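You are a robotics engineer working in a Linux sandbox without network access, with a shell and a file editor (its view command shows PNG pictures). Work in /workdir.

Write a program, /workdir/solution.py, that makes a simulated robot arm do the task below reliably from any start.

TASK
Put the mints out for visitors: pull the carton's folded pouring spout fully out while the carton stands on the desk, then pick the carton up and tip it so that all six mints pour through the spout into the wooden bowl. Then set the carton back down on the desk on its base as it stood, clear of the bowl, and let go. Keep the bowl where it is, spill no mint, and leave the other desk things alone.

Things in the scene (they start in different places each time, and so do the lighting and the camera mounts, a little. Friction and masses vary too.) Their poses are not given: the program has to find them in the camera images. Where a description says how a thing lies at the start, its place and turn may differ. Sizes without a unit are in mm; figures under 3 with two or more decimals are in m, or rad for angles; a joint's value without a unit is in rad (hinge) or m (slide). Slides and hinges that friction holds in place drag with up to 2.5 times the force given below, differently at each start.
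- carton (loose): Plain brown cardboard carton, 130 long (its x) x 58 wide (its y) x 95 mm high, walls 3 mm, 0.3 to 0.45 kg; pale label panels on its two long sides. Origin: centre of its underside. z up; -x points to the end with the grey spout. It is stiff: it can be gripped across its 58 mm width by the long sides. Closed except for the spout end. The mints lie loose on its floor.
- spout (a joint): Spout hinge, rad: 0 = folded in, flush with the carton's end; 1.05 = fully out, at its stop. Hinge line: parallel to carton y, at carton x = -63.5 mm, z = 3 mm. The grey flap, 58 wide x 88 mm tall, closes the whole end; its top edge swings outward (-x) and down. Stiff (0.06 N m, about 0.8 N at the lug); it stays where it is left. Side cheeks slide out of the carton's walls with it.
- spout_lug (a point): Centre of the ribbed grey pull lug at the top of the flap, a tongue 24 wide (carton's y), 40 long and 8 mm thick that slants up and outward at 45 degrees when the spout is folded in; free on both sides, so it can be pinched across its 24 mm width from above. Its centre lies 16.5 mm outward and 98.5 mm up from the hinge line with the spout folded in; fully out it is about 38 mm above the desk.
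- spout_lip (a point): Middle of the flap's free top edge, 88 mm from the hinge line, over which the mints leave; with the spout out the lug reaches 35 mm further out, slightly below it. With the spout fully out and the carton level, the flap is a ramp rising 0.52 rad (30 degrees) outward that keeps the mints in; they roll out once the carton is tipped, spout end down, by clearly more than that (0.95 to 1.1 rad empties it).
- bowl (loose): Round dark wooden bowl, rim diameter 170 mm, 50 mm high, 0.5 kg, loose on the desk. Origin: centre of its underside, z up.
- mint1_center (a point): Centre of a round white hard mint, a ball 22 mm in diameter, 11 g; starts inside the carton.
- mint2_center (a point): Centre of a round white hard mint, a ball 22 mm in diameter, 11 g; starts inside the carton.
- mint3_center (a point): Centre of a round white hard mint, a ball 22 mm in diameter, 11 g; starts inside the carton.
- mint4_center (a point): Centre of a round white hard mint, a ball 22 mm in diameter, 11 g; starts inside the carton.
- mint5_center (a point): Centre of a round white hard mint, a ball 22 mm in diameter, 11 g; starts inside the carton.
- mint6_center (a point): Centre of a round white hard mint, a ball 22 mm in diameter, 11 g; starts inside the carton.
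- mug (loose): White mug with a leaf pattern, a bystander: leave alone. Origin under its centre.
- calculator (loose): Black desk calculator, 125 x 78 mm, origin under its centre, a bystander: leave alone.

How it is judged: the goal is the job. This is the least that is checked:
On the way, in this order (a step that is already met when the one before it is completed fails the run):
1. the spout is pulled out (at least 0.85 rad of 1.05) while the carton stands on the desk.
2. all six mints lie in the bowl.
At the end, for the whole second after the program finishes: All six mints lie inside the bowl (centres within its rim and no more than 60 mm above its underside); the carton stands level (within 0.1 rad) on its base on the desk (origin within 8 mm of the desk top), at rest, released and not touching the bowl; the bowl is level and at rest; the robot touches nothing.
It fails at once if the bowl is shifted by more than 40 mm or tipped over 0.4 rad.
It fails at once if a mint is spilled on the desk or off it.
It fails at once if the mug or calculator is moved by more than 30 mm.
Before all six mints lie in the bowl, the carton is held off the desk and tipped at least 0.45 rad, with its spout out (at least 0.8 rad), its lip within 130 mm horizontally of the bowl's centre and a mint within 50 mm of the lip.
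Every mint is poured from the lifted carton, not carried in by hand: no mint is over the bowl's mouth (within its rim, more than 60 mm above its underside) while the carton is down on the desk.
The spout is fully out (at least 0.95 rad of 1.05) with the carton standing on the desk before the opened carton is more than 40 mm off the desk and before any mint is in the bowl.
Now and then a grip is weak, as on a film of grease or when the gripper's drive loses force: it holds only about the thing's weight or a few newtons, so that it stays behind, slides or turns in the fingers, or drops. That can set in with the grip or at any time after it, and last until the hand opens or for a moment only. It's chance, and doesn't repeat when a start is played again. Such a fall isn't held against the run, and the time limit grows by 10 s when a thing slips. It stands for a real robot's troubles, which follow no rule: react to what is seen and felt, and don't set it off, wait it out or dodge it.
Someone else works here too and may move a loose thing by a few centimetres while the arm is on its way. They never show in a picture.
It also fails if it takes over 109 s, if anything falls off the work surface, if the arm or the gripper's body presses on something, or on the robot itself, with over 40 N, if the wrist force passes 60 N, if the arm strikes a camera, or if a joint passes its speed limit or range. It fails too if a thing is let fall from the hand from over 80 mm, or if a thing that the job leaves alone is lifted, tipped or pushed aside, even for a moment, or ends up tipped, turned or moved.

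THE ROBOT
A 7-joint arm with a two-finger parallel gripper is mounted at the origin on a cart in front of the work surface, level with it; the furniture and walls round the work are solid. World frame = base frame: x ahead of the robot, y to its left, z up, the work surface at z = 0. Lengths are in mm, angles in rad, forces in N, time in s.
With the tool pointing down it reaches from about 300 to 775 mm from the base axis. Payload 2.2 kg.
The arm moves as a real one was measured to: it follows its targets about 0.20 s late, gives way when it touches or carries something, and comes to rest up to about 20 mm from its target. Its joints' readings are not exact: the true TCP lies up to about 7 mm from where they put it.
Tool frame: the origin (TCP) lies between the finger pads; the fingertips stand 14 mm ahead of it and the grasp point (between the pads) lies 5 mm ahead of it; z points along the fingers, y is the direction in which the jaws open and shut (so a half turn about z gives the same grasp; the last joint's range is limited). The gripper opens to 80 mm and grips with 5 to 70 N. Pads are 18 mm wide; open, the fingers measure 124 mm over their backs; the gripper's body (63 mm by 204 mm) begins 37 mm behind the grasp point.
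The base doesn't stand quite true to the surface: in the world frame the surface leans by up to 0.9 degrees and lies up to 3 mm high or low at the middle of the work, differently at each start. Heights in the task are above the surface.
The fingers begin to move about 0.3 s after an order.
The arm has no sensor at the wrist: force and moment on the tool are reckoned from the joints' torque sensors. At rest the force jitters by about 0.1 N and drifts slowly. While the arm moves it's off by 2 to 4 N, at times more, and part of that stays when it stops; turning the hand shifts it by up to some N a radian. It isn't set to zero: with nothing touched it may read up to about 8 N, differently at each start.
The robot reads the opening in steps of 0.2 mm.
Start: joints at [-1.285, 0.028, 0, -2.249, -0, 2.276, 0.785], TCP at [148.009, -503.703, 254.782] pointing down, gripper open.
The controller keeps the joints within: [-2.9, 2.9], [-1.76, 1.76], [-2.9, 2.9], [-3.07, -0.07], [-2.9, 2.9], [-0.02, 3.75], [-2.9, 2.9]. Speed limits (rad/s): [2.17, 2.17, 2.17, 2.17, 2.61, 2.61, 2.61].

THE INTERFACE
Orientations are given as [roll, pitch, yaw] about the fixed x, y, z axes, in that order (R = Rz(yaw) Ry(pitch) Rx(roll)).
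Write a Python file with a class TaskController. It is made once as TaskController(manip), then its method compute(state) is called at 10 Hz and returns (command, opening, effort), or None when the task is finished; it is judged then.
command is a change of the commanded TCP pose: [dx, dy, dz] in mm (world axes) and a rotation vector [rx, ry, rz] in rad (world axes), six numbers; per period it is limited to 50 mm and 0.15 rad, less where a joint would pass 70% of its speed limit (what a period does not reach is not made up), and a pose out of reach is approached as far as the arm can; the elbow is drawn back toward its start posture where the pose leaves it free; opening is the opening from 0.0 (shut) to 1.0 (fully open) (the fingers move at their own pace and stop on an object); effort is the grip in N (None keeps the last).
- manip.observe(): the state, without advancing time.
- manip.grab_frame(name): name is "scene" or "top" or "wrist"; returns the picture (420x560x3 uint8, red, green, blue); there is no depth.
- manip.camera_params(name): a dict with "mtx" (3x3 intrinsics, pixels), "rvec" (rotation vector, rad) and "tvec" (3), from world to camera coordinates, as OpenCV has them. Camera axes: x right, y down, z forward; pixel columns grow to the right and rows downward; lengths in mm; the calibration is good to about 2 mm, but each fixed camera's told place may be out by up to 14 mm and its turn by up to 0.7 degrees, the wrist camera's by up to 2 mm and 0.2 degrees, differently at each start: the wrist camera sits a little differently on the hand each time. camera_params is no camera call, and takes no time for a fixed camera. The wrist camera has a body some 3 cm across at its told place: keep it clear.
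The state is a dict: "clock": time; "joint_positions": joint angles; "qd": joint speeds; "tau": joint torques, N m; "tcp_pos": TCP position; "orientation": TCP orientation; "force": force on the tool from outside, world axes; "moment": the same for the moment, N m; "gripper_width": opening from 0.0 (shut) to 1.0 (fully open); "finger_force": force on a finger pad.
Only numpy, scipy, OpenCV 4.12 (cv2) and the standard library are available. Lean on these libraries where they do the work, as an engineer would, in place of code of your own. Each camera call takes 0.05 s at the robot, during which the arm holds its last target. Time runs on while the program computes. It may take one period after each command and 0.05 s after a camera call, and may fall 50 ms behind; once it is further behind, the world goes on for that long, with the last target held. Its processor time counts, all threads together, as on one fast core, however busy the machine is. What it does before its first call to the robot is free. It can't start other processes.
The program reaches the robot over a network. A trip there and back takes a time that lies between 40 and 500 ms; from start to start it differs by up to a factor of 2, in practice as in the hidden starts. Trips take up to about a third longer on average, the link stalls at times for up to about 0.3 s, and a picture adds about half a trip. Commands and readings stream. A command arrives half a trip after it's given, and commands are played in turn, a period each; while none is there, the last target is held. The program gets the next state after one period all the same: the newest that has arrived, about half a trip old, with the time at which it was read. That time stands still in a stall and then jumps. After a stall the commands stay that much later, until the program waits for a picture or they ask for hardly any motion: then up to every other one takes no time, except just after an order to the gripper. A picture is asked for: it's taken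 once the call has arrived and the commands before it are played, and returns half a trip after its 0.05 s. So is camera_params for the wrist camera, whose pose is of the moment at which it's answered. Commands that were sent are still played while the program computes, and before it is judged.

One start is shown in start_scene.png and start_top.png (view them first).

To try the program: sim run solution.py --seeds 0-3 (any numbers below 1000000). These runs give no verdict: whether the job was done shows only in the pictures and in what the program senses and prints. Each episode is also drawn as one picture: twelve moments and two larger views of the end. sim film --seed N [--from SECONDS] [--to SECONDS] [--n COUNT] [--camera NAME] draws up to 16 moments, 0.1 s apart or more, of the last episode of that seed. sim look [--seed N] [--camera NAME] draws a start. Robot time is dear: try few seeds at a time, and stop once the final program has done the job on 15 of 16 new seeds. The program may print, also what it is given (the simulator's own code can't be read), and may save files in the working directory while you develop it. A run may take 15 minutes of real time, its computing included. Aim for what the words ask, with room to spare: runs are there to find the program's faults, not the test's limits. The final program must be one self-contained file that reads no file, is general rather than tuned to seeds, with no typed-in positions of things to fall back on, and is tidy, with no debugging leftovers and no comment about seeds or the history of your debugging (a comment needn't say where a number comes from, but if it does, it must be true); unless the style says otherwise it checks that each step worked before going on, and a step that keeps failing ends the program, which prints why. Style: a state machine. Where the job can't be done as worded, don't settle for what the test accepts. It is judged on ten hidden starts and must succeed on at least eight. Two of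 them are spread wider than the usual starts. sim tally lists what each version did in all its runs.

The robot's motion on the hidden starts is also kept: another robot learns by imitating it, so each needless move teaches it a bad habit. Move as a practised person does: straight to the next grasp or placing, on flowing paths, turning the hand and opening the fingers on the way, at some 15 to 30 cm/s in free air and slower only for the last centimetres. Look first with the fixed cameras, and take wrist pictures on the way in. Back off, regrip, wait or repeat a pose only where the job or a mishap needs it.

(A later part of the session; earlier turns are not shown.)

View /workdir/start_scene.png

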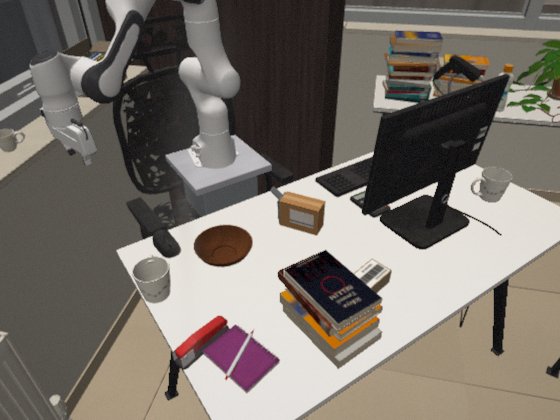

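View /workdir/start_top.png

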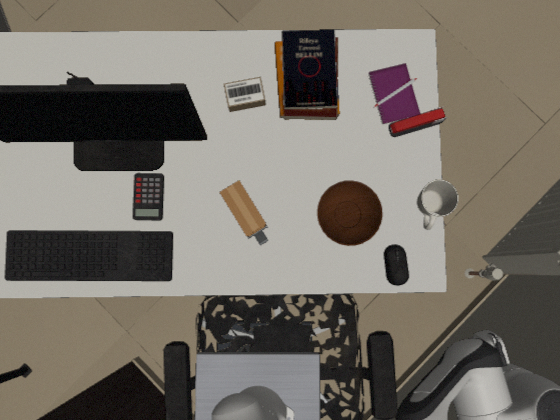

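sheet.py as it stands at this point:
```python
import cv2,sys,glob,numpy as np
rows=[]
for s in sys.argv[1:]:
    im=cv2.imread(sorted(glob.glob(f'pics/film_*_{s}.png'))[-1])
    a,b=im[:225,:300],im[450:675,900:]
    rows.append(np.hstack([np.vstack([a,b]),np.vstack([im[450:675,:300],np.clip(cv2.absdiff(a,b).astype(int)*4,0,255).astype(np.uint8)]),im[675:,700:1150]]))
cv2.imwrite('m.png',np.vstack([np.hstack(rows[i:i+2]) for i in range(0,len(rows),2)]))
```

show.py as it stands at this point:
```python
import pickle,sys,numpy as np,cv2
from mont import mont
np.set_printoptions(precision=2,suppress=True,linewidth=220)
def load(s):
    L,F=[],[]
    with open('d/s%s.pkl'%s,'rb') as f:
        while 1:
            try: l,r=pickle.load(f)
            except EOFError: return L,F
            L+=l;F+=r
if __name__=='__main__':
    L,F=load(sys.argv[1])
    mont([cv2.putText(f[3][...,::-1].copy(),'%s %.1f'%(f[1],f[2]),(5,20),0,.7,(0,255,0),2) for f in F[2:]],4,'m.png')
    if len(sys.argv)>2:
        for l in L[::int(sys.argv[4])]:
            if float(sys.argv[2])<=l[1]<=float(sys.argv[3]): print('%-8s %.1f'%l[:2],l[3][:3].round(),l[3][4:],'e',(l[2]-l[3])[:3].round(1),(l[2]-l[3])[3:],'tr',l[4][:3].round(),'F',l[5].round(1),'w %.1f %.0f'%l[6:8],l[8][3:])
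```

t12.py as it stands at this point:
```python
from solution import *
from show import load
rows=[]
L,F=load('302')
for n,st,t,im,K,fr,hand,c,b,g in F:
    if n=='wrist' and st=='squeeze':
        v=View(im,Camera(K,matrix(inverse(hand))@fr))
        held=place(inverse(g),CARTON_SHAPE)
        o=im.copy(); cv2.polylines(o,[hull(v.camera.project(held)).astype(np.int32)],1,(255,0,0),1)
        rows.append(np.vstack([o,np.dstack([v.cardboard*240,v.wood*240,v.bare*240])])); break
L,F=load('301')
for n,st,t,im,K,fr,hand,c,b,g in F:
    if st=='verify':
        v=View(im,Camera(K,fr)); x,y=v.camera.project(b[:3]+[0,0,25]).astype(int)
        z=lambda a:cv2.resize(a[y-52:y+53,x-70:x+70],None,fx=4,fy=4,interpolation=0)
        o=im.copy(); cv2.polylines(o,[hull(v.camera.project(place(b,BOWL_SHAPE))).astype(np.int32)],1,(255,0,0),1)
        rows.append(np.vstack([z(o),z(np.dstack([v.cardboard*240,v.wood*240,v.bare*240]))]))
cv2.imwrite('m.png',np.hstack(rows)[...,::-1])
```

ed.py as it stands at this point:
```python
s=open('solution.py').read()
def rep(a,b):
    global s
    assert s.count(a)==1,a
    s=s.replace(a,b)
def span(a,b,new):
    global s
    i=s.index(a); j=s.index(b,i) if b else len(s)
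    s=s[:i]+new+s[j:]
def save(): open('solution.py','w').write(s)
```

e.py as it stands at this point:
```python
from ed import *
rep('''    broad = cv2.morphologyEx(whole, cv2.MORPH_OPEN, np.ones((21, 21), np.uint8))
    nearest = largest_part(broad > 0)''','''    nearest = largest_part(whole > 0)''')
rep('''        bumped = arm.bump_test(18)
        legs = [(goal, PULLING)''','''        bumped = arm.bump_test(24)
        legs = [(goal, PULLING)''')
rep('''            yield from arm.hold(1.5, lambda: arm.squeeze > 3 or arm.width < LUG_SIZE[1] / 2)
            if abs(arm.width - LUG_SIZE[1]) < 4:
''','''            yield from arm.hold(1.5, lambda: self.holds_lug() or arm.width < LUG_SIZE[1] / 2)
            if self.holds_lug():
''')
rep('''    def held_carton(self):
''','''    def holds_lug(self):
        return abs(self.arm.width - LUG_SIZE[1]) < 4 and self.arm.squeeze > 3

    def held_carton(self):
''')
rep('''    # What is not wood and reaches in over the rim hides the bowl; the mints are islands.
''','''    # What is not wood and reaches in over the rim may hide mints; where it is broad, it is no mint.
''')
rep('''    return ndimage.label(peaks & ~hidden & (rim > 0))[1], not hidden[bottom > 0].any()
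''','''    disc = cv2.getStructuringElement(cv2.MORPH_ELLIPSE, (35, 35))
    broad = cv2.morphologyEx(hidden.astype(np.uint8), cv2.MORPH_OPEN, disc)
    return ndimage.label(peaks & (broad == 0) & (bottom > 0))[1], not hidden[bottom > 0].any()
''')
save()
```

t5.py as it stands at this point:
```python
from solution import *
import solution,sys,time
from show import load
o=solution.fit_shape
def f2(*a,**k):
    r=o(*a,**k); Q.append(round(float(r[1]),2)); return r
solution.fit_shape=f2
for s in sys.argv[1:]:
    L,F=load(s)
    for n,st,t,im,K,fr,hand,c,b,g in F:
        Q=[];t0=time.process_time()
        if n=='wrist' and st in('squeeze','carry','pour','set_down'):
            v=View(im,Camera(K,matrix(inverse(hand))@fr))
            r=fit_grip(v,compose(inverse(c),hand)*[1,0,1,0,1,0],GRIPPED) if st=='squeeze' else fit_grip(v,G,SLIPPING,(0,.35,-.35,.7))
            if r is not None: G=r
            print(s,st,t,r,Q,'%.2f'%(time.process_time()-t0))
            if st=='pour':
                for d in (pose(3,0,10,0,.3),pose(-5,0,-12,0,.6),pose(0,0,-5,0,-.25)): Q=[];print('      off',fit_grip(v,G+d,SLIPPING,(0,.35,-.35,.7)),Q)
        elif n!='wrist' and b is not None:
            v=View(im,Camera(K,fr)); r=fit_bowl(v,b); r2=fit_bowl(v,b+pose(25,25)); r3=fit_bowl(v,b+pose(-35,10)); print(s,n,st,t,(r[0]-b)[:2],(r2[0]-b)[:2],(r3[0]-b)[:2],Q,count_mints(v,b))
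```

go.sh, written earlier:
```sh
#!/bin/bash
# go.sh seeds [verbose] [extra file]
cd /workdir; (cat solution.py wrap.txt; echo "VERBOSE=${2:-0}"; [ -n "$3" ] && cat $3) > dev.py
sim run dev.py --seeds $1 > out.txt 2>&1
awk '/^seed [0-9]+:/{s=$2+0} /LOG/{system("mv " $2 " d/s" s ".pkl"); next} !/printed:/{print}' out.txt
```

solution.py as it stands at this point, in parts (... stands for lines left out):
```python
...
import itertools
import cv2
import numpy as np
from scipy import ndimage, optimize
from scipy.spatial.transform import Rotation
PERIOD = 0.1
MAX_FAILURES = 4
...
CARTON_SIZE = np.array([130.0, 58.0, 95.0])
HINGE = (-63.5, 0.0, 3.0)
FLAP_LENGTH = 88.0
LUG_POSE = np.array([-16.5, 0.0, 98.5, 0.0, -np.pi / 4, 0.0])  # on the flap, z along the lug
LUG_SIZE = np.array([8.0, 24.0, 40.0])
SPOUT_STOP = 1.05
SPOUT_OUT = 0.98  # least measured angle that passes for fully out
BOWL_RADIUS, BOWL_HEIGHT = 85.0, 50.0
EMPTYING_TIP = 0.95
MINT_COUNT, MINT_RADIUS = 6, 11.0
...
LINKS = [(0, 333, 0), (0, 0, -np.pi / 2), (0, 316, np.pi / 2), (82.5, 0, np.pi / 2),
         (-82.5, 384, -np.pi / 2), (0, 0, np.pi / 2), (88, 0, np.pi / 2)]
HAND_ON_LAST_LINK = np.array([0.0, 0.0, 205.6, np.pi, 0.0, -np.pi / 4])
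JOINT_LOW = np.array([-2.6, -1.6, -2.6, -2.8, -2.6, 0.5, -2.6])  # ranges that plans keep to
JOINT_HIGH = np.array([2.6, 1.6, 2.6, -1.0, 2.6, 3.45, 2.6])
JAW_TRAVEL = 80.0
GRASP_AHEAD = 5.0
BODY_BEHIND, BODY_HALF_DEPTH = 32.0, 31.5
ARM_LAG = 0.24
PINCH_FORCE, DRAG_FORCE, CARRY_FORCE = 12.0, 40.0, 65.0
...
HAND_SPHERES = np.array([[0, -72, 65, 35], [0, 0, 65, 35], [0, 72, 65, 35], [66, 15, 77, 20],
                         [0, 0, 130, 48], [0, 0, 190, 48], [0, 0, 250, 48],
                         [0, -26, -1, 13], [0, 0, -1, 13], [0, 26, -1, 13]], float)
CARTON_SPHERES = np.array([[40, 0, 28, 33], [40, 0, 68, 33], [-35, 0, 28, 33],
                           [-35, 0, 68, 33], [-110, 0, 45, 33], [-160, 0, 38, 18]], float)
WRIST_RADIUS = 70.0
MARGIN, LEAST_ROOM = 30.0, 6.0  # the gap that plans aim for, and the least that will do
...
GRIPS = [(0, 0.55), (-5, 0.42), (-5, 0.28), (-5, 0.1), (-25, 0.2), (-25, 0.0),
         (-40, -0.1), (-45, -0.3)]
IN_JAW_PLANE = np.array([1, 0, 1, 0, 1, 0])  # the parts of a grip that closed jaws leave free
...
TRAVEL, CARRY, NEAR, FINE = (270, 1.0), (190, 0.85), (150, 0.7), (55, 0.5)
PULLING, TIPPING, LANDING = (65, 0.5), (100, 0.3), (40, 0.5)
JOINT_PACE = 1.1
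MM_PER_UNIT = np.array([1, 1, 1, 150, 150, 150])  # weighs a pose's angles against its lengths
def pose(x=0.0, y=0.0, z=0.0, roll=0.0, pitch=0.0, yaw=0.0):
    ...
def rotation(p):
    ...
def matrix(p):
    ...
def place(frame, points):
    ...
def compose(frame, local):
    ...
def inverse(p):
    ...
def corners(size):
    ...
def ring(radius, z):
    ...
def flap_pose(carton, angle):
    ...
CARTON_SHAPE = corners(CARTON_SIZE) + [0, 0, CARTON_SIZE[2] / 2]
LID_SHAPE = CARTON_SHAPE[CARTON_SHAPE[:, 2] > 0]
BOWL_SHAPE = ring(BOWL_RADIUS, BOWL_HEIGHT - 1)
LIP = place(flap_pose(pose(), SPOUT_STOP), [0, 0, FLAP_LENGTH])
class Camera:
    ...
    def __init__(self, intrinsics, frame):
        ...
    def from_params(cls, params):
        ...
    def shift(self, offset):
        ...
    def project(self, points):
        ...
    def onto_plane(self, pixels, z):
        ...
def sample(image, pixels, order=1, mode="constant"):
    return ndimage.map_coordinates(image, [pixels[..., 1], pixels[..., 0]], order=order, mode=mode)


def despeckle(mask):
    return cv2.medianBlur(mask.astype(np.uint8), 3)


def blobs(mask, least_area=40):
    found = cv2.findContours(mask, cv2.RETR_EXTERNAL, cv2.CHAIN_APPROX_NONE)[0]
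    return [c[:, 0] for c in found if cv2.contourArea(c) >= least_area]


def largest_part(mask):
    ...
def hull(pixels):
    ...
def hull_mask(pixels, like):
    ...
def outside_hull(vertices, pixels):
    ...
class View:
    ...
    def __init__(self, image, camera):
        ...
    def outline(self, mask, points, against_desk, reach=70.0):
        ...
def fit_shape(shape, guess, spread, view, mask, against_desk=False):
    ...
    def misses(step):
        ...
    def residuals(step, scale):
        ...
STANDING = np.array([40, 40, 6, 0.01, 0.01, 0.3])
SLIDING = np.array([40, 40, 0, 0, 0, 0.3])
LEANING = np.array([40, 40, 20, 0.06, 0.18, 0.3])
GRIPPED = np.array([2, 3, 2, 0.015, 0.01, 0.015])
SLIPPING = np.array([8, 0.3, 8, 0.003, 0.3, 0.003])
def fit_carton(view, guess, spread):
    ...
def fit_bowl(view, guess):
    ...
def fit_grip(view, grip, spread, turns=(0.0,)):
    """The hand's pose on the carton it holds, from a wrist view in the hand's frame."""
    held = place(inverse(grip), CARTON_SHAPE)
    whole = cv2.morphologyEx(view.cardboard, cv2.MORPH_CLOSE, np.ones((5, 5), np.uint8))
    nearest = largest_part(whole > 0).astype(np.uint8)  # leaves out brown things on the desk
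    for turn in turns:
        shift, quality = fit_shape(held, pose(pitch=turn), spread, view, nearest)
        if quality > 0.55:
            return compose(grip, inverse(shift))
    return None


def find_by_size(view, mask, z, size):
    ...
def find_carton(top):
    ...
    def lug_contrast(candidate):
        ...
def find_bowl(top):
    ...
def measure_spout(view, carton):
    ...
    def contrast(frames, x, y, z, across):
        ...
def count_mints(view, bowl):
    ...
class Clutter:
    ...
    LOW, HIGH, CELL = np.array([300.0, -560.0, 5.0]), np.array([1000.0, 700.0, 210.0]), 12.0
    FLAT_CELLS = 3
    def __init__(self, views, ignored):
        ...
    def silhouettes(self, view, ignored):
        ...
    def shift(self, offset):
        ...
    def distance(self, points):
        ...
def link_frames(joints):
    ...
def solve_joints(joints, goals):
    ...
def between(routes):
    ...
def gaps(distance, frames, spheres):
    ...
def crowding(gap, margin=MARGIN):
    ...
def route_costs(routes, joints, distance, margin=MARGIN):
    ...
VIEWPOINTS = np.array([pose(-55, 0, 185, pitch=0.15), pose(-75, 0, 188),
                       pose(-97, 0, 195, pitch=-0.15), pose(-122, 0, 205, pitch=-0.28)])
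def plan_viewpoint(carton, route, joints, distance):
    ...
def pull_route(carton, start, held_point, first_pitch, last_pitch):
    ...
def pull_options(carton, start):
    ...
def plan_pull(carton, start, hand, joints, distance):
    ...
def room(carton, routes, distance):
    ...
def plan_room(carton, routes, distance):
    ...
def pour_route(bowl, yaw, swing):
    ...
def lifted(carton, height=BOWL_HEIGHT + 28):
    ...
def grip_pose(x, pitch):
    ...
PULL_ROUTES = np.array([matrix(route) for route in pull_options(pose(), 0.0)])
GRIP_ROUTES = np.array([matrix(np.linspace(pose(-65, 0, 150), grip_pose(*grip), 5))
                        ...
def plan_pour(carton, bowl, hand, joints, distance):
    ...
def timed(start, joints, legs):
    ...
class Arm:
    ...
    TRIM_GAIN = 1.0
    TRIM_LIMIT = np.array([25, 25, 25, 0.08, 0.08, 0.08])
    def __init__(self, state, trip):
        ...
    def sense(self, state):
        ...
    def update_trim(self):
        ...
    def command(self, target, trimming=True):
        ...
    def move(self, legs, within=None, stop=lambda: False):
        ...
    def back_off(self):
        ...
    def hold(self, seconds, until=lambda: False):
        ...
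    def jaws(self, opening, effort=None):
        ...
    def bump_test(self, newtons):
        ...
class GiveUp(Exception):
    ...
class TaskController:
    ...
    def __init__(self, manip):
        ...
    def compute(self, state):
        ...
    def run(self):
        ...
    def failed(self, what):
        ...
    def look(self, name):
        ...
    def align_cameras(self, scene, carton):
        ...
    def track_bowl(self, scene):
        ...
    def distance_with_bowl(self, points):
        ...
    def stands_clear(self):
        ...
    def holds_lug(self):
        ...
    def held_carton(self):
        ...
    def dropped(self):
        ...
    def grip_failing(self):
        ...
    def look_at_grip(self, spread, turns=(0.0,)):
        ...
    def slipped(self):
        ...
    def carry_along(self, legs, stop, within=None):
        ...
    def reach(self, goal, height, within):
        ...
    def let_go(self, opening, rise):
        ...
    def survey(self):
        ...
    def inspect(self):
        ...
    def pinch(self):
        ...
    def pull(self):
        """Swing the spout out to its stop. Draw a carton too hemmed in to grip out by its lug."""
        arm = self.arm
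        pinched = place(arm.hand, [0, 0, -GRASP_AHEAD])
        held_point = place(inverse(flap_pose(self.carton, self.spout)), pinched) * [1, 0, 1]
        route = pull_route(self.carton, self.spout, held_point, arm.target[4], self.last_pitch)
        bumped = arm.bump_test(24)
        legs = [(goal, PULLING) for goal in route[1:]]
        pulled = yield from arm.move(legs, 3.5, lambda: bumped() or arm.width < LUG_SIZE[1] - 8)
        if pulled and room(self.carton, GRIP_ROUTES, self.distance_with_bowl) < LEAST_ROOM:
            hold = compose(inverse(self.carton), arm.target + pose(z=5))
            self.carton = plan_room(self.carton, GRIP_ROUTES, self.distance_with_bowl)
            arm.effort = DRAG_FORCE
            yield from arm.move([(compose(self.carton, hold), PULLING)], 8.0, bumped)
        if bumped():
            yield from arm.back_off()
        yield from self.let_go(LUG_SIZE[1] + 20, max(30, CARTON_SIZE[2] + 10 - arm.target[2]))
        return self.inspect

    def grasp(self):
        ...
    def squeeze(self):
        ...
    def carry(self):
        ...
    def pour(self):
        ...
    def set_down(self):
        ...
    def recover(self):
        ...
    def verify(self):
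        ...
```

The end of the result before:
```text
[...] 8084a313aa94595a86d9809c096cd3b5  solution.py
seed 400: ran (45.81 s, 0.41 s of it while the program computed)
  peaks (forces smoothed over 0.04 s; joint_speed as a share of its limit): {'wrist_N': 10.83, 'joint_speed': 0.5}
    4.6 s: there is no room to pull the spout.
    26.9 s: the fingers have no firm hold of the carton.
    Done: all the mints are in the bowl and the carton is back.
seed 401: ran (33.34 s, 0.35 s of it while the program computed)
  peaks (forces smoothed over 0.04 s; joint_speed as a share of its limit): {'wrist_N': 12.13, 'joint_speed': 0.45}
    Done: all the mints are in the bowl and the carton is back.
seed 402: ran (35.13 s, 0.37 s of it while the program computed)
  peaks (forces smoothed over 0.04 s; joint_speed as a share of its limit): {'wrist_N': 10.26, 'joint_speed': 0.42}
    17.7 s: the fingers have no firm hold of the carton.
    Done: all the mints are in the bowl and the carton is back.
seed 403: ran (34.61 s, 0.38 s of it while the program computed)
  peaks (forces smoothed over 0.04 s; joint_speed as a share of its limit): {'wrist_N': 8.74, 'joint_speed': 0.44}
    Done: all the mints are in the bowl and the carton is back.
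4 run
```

```bash
cd /workdir && python3 sheet.py 400 401 402 403; cp m.png m0.png; cat > inj3.txt <<'EOF'
def INJECT(s,r):
    s.k=getattr(s,'k',0)+(s.name=='carry')
    return None if s.k>1 else r
_lg=TaskController.look_at_grip
def _l2(s,*a,**k):
    b=(s.arm.clock,s.arm.width,s.arm.squeeze); r=_lg(s,*a,**k); print('GRIP',np.array(b),np.array((s.arm.clock,s.arm.width,s.arm.squeeze)),r); return r
TaskController.look_at_grip=_l2
EOF
./go.sh 400,402 0 inj3.txt | grep -e GRIP -e seed -e firm
```

View /workdir/m0.png

```text
seed 400: ran (34.48 s, 0.68 s of it while the program computed)
    GRIP [ 7.49 56.99 65.  ] [ 8.04 56.99 65.  ] [-2.91  1.46 81.   -0.    0.44  0.  ]
    GRIP [25.65 56.99 64.98] [26.2  56.99 64.96] None
    27.0 s: the fingers have no firm hold of the carton.
    GRIP [32.21 56.99 64.98] [32.76 56.99 64.93] [-1.63  0.82 79.14  0.01  0.42  0.  ]
seed 402: ran (18.5 s, 0.33 s of it while the program computed)
    GRIP [16.48 56.99 64.98] [16.88 56.99 64.96] [-2.8   0.01 70.34  0.    0.12 -0.  ]
seed 400 drawn, picture: /workdir/pics/film_73_400.png
seed 402 drawn, picture: /workdir/pics/film_73_402.png
```

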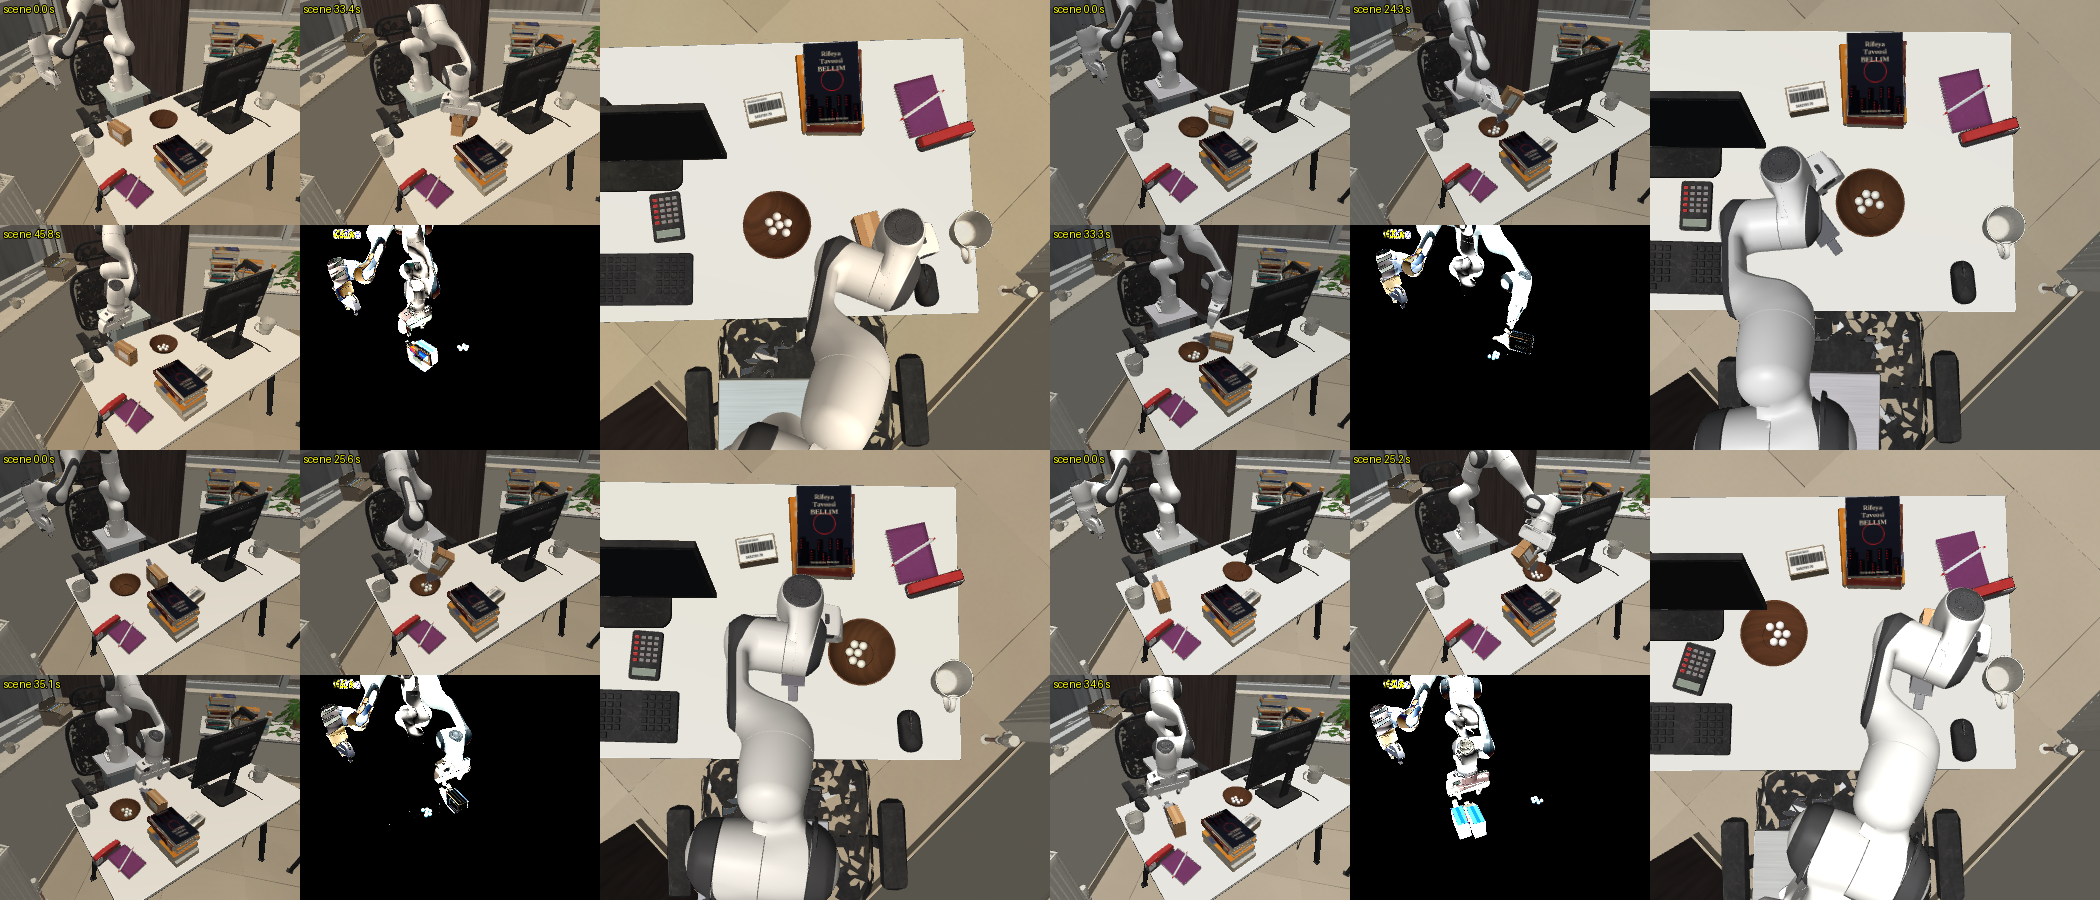

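```bash
cd /workdir && cat > t12.py <<'EOF'
from solution import *
from show import load
rows=[]
L,F=load('400')
for n,st,t,im,K,fr,hand,c,b,g in F:
    if n=='wrist' and st=='squeeze':
        v=View(im,Camera(K,matrix(inverse(hand))@fr))
        held=place(inverse(g),CARTON_SHAPE)
        m=largest_part(cv2.morphologyEx(v.cardboard, cv2.MORPH_CLOSE, np.ones((5, 5), np.uint8))>0).astype(np.uint8)
        r=fit_shape(held,pose(),GRIPPED,v,m); print(g,r, ((held-v.camera.frame[:3,3])@v.camera.frame[:3,:3])[:,2])
        o=im.copy(); cv2.polylines(o,[hull(v.camera.project(held)).astype(np.int32)],1,(255,0,0),1)
        cv2.polylines(o,[hull(v.camera.project(place(r[0],held))).astype(np.int32)],1,(0,0,255),1)
        for p in v.outline(m,held,False): cv2.circle(o,tuple(int(x) for x in p),1,(0,255,0),-1)
        rows.append(np.vstack([o,np.dstack([v.cardboard*240,v.wood*240,v.bare*240])]))
cv2.imwrite('m.png',np.hstack(rows)[...,::-1])
EOF
python3 t12.py; sim film --seed 403 --from 0 --to 14 --n 8 --camera scene
```

View /workdir/m.png

```text
[-3.35 -0.   81.77 -0.    0.44  0.  ] (array([-0.74, -1.46,  0.5 ,  0.  , -0.  , -0.  ]), np.float64(1.0)) [195.47 126.2  195.48 126.2  106.52  37.24 106.53  37.25]
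[-2.62 -0.   81.65  0.    0.44  0.  ] (array([-7.01, -5.82, -9.73, -0.01,  0.02, -0.02]), np.float64(0.0)) [195.91 126.53 195.91 126.53 107.1   37.72 107.11  37.73]
[-1.87  0.   81.08  0.    0.41  0.  ] (array([-1.  , -0.8 ,  1.69, -0.01, -0.01, -0.  ]), np.float64(1.0)) [196.2  125.16 196.21 125.16 109.91  38.86 109.91  38.87]
picture: /workdir/pics/part_2_403.png
```

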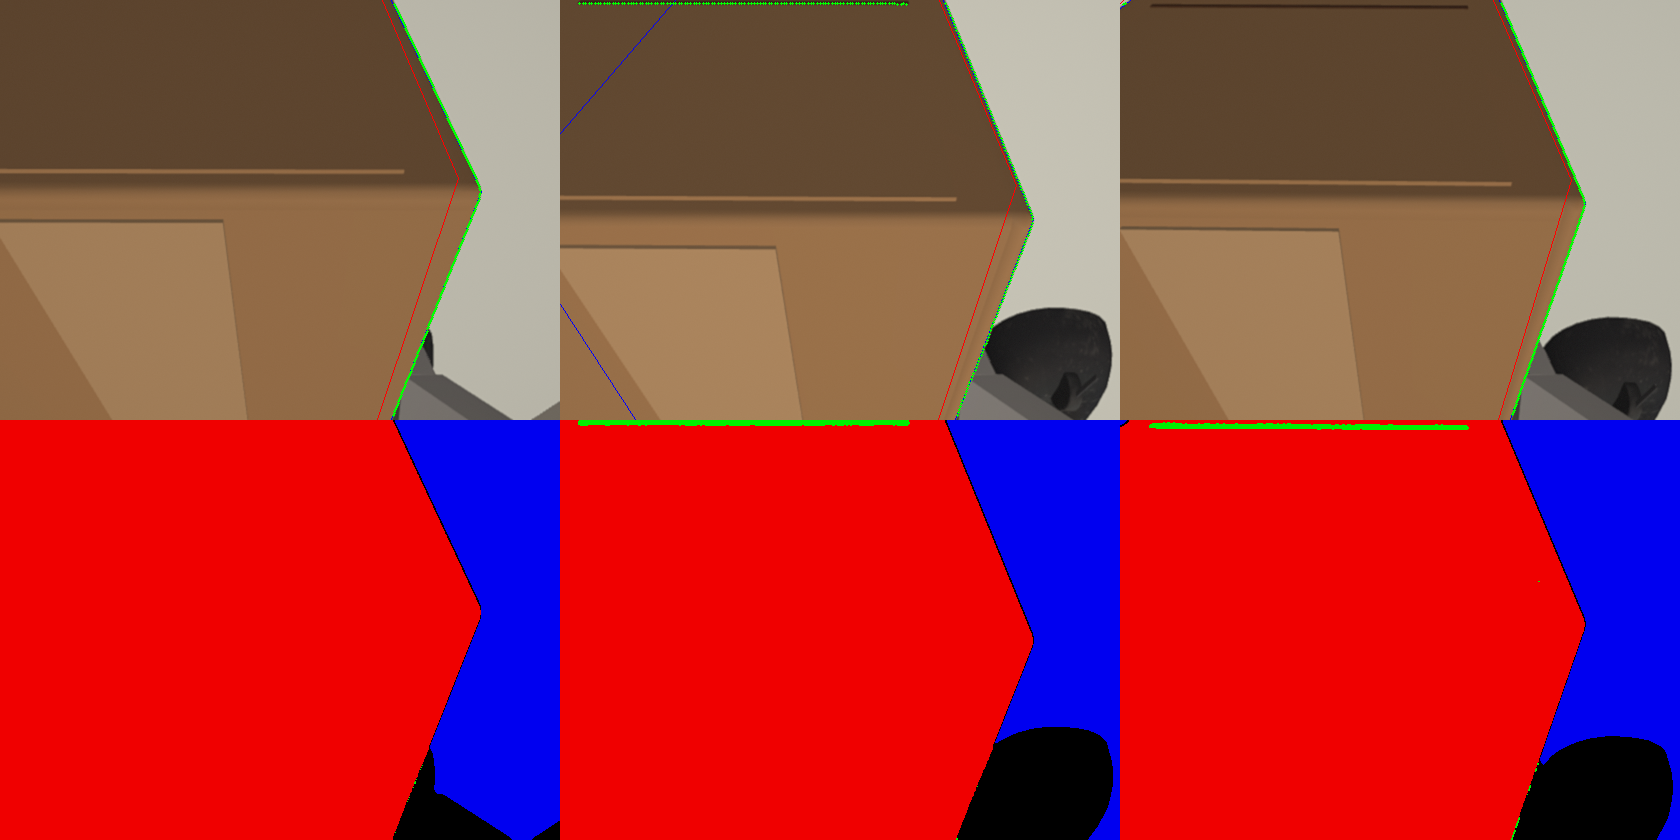

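```bash
cd /workdir && cat > t14.py <<'EOF'
from solution import *
import glob,re
from show import load
k=lambda n:np.ones((n,n),np.uint8)
R=[]
for f in sorted(glob.glob('d/s*.pkl')):
    s=re.findall(r's(\d+)\.pkl',f)
    try: L,F=load(s[0])
    except Exception as e: continue
    for x in F:
        if len(x)!=10: break
        n,st,t,im,K,fr,hand,c,b,g=x
        if n=='wrist' and st in('squeeze','grasp','carry','pour','set_down') and g is not None:
          for cut in (0,3,6,10,15,20,26,32):
            K2=K.copy(); K2[1,2]-=cut
            v=View(im[cut:],Camera(K2,matrix(inverse(hand))@fr)); held=place(inverse(g),CARTON_SHAPE)
            sp=GRIPPED if st in('squeeze','grasp') else SLIPPING
            w = cv2.morphologyEx(v.cardboard, cv2.MORPH_CLOSE, k(5))
            A=largest_part(w>0).astype(np.uint8)
            B=largest_part(cv2.morphologyEx(w, cv2.MORPH_OPEN, k(11))>0).astype(np.uint8)
            D=hull_mask(np.vstack(blobs(B)),B) if B.any() else B
            E=cv2.morphologyEx(A, cv2.MORPH_CLOSE, k(25))
            G=cv2.morphologyEx(B, cv2.MORPH_CLOSE, k(45))
            q=[fit_shape(held,pose(),sp,v,m)[1] for m in (A,D,E,G)]
            if max(q)>0: R.append(q)
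            if 0<max(q) and min(q)<.75: print(s[0],st,cut,np.round(q,2))
R=np.array(R); print(len(R),R.min(0),R.mean(0),(R<.75).sum(0))
EOF
python3 t14.py
```

View /workdir/pics/part_2_403.png

```text
0 grasp 0 [0.   0.   0.   0.71]
0 grasp 3 [0.   0.   0.   0.74]
0 grasp 6 [0.   0.   0.64 0.75]
0 grasp 10 [0.   0.   0.72 0.82]
0 grasp 15 [0.65 0.68 0.77 0.85]
0 grasp 20 [0.75 0.77 0.84 0.88]
100 pour 0 [0.78 0.7  0.81 0.81]
100 pour 3 [0.78 0.7  0.83 0.8 ]
100 pour 6 [0.78 0.7  0.79 0.79]
100 pour 10 [0.8  0.7  0.77 0.78]
100 pour 15 [0.77 0.57 0.76 0.78]
100 pour 20 [0.75 0.45 0.75 0.78]
100 pour 26 [0.73 0.49 0.72 0.77]
100 pour 32 [0.7  0.57 0.73 0.77]
104 carry 15 [0.31 1.   1.   0.97]
2 carry 26 [0.38 1.   0.99 0.97]
2 pour 26 [0.43 1.   0.99 0.97]
301 carry 32 [0.38 1.   0.99 0.98]
4 carry 0 [0.   0.   0.   0.02]
4 carry 3 [0.   0.   0.02 0.02]
4 carry 6 [0.   0.   0.02 0.02]
4 carry 10 [0.02 0.   0.03 0.02]
4 carry 15 [0.01 0.   0.02 0.02]
400 squeeze 0 [0.   1.   1.   0.97]
661 [0.   0.   0.   0.02] [0.97 0.97 0.97 0.95] [19 18 11  7]
```

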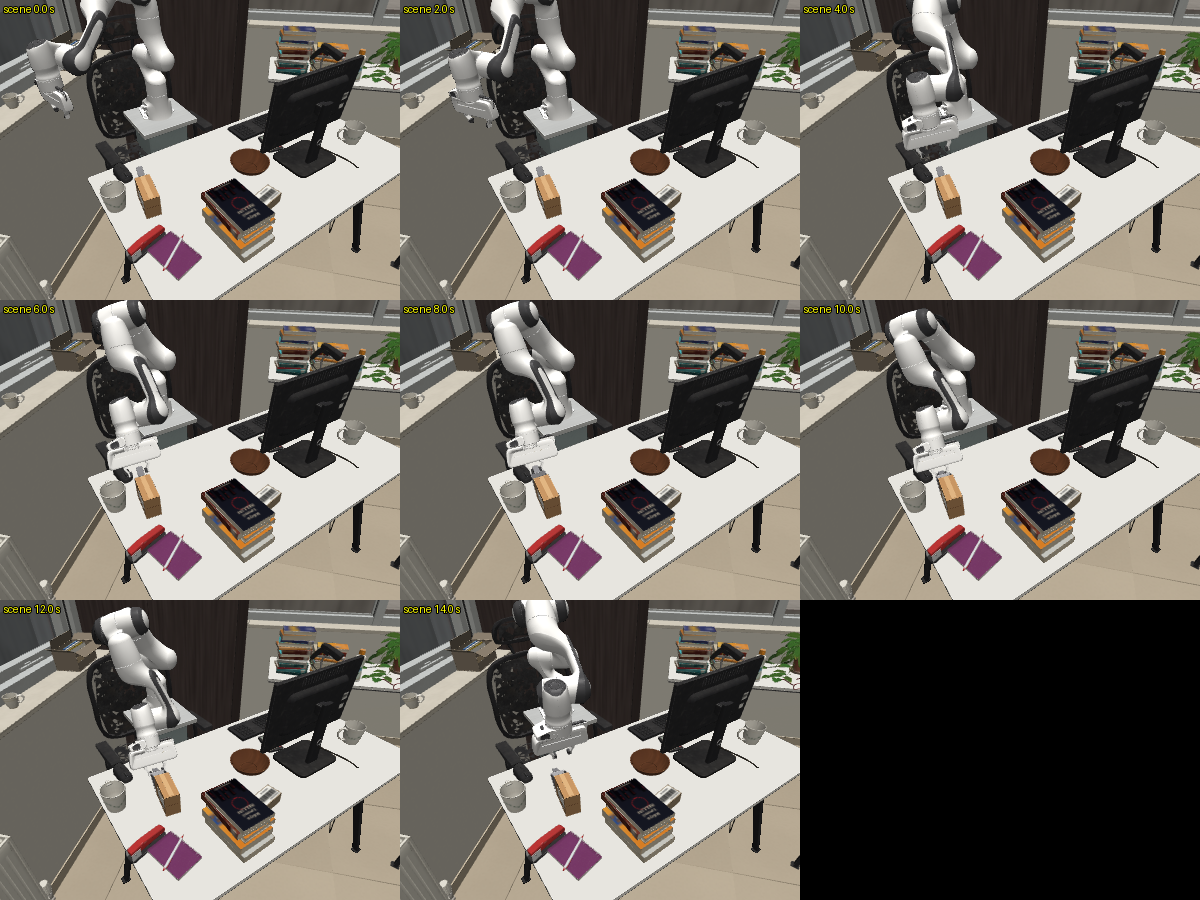

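```bash
cd /workdir && cat > e.py <<'EOF'
from ed import *
rep('''    whole = cv2.morphologyEx(view.cardboard, cv2.MORPH_CLOSE, np.ones((5, 5), np.uint8))
    nearest = largest_part(whole > 0).astype(np.uint8)  # leaves out brown things on the desk
''','''    # Other brown things are left out, and the carton's dark seams filled in.
    mask = close_gaps(largest_part(close_gaps(view.cardboard, 5) > 0), 25)
''')
rep('spread, view, nearest)','spread, view, mask)')
rep('''def blobs(mask''','''def close_gaps(mask, width):
    kernel = np.ones((width, width), np.uint8)
    return cv2.morphologyEx(mask.astype(np.uint8), cv2.MORPH_CLOSE, kernel)


def blobs(mask''')
rep('''            hold = compose(inverse(self.carton), arm.target''','''            self.failed("there is no room to grip the carton")
            hold = compose(inverse(self.carton), arm.target''')
save()
EOF
python3 e.py; awk 'length>100' solution.py; python3 -m pyflakes solution.py; python3 t5.py 400 5 | grep -v -e scene -e top; md5sum solution.py; for r in 500-503 504-507; do sim run solution.py --seeds $r | grep -v -e drawn -e printed; done; python3 sheet.py 500 501 502 503 504 505 506 507
```

View /workdir/m.png

```text
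400 squeeze 8.0417 [-2.99  1.47 80.99 -0.    0.44  0.  ] [1.0] 0.04
400 squeeze 26.2 [-1.04  1.46 79.84  0.01  0.44  0.  ] [1.0] 0.05
400 squeeze 32.7583 [-0.88  1.23 79.94  0.01  0.42  0.  ] [1.0] 0.04
5 squeeze 19.175 [ 0.22  0.58 84.04  0.02  0.41  0.01] [0.99] 0.05
5 carry 22.475 [ 0.15  0.68 84.04  0.02  0.41  0.01] [0.99] 0.05
5 pour 26.725 [ 0.06  0.64 83.83  0.02  0.4   0.01] [0.98] 0.04
      off [ 0.2   0.84 84.3   0.01  0.41  0.  ] [0.98]
      off [ 0.31  0.97 84.63  0.01  0.41  0.  ] [0.0, 0.0, 0.0, 0.98]
      off [-0.05  0.48 83.47  0.02  0.4   0.01] [0.98]
8595801011d2d55d9940c0dd00916ad8  solution.py
seed 500: ran (43.89 s, 0.4 s of it while the program computed)
  peaks (forces smoothed over 0.04 s; joint_speed as a share of its limit): {'wrist_N': 9.91, 'joint_speed': 0.49}
    4.2 s: there is no room to pull the spout.
    8.0 s: the fingers have no firm hold of the carton.
    Done: all the mints are in the bowl and the carton is back.
seed 501: ran (33.67 s, 0.39 s of it while the program computed)
  peaks (forces smoothed over 0.04 s; joint_speed as a share of its limit): {'wrist_N': 11.68, 'joint_speed': 0.42}
    Done: all the mints are in the bowl and the carton is back.
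seed 502: ran (42.37 s, 0.42 s of it while the program computed)
  peaks (forces smoothed over 0.04 s; joint_speed as a share of its limit): {'wrist_N': 10.03, 'joint_speed': 0.41}
    9.5 s: the fingers missed the lug.
    Done: all the mints are in the bowl and the carton is back.
seed 503: ran (44.0 s, 0.5 s of it while the program computed)
  peaks (forces smoothed over 0.04 s; joint_speed as a share of its limit): {'wrist_N': 10.61, 'joint_speed': 0.47}
    3.8 s: there is no room to pull the spout.
    Done: all the mints are in the bowl and the carton is back.
4 run
seed 504: ran (42.52 s, 0.47 s of it while the program computed)
  peaks (forces smoothed over 0.04 s; joint_speed as a share of its limit): {'wrist_N': 12.51, 'joint_speed': 0.46}
    4.3 s: there is no room to pull the spout.
    Done: all the mints are in the bowl and the carton is back.
seed 505: ran (46.13 s, 0.47 s of it while the program computed)
  peaks (forces smoothed over 0.04 s; joint_speed as a share of its limit): {'wrist_N': 11.74, 'joint_speed': 0.46}
    4.2 s: there is no room to pull the spout.
    Done: all the mints are in the bowl and the carton is back.
seed 506: ran (49.91 s, 0.42 s of it while the program computed)
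  peaks (forces smoothed over 0.04 s; joint_speed as a share of its limit): {'wrist_N': 10.93, 'joint_speed': 0.53}
    25.8 s: the grip gave way.
    Done: all the mints are in the bowl and the carton is back.
seed 507: ran (33.31 s, 0.4 s of it while the program computed)
  peaks (forces smoothed over 0.04 s; joint_speed as a share of its limit): {'wrist_N': 10.96, 'joint_speed': 0.42}
    Done: all the mints are in the bowl and the carton is back.
4 run
```

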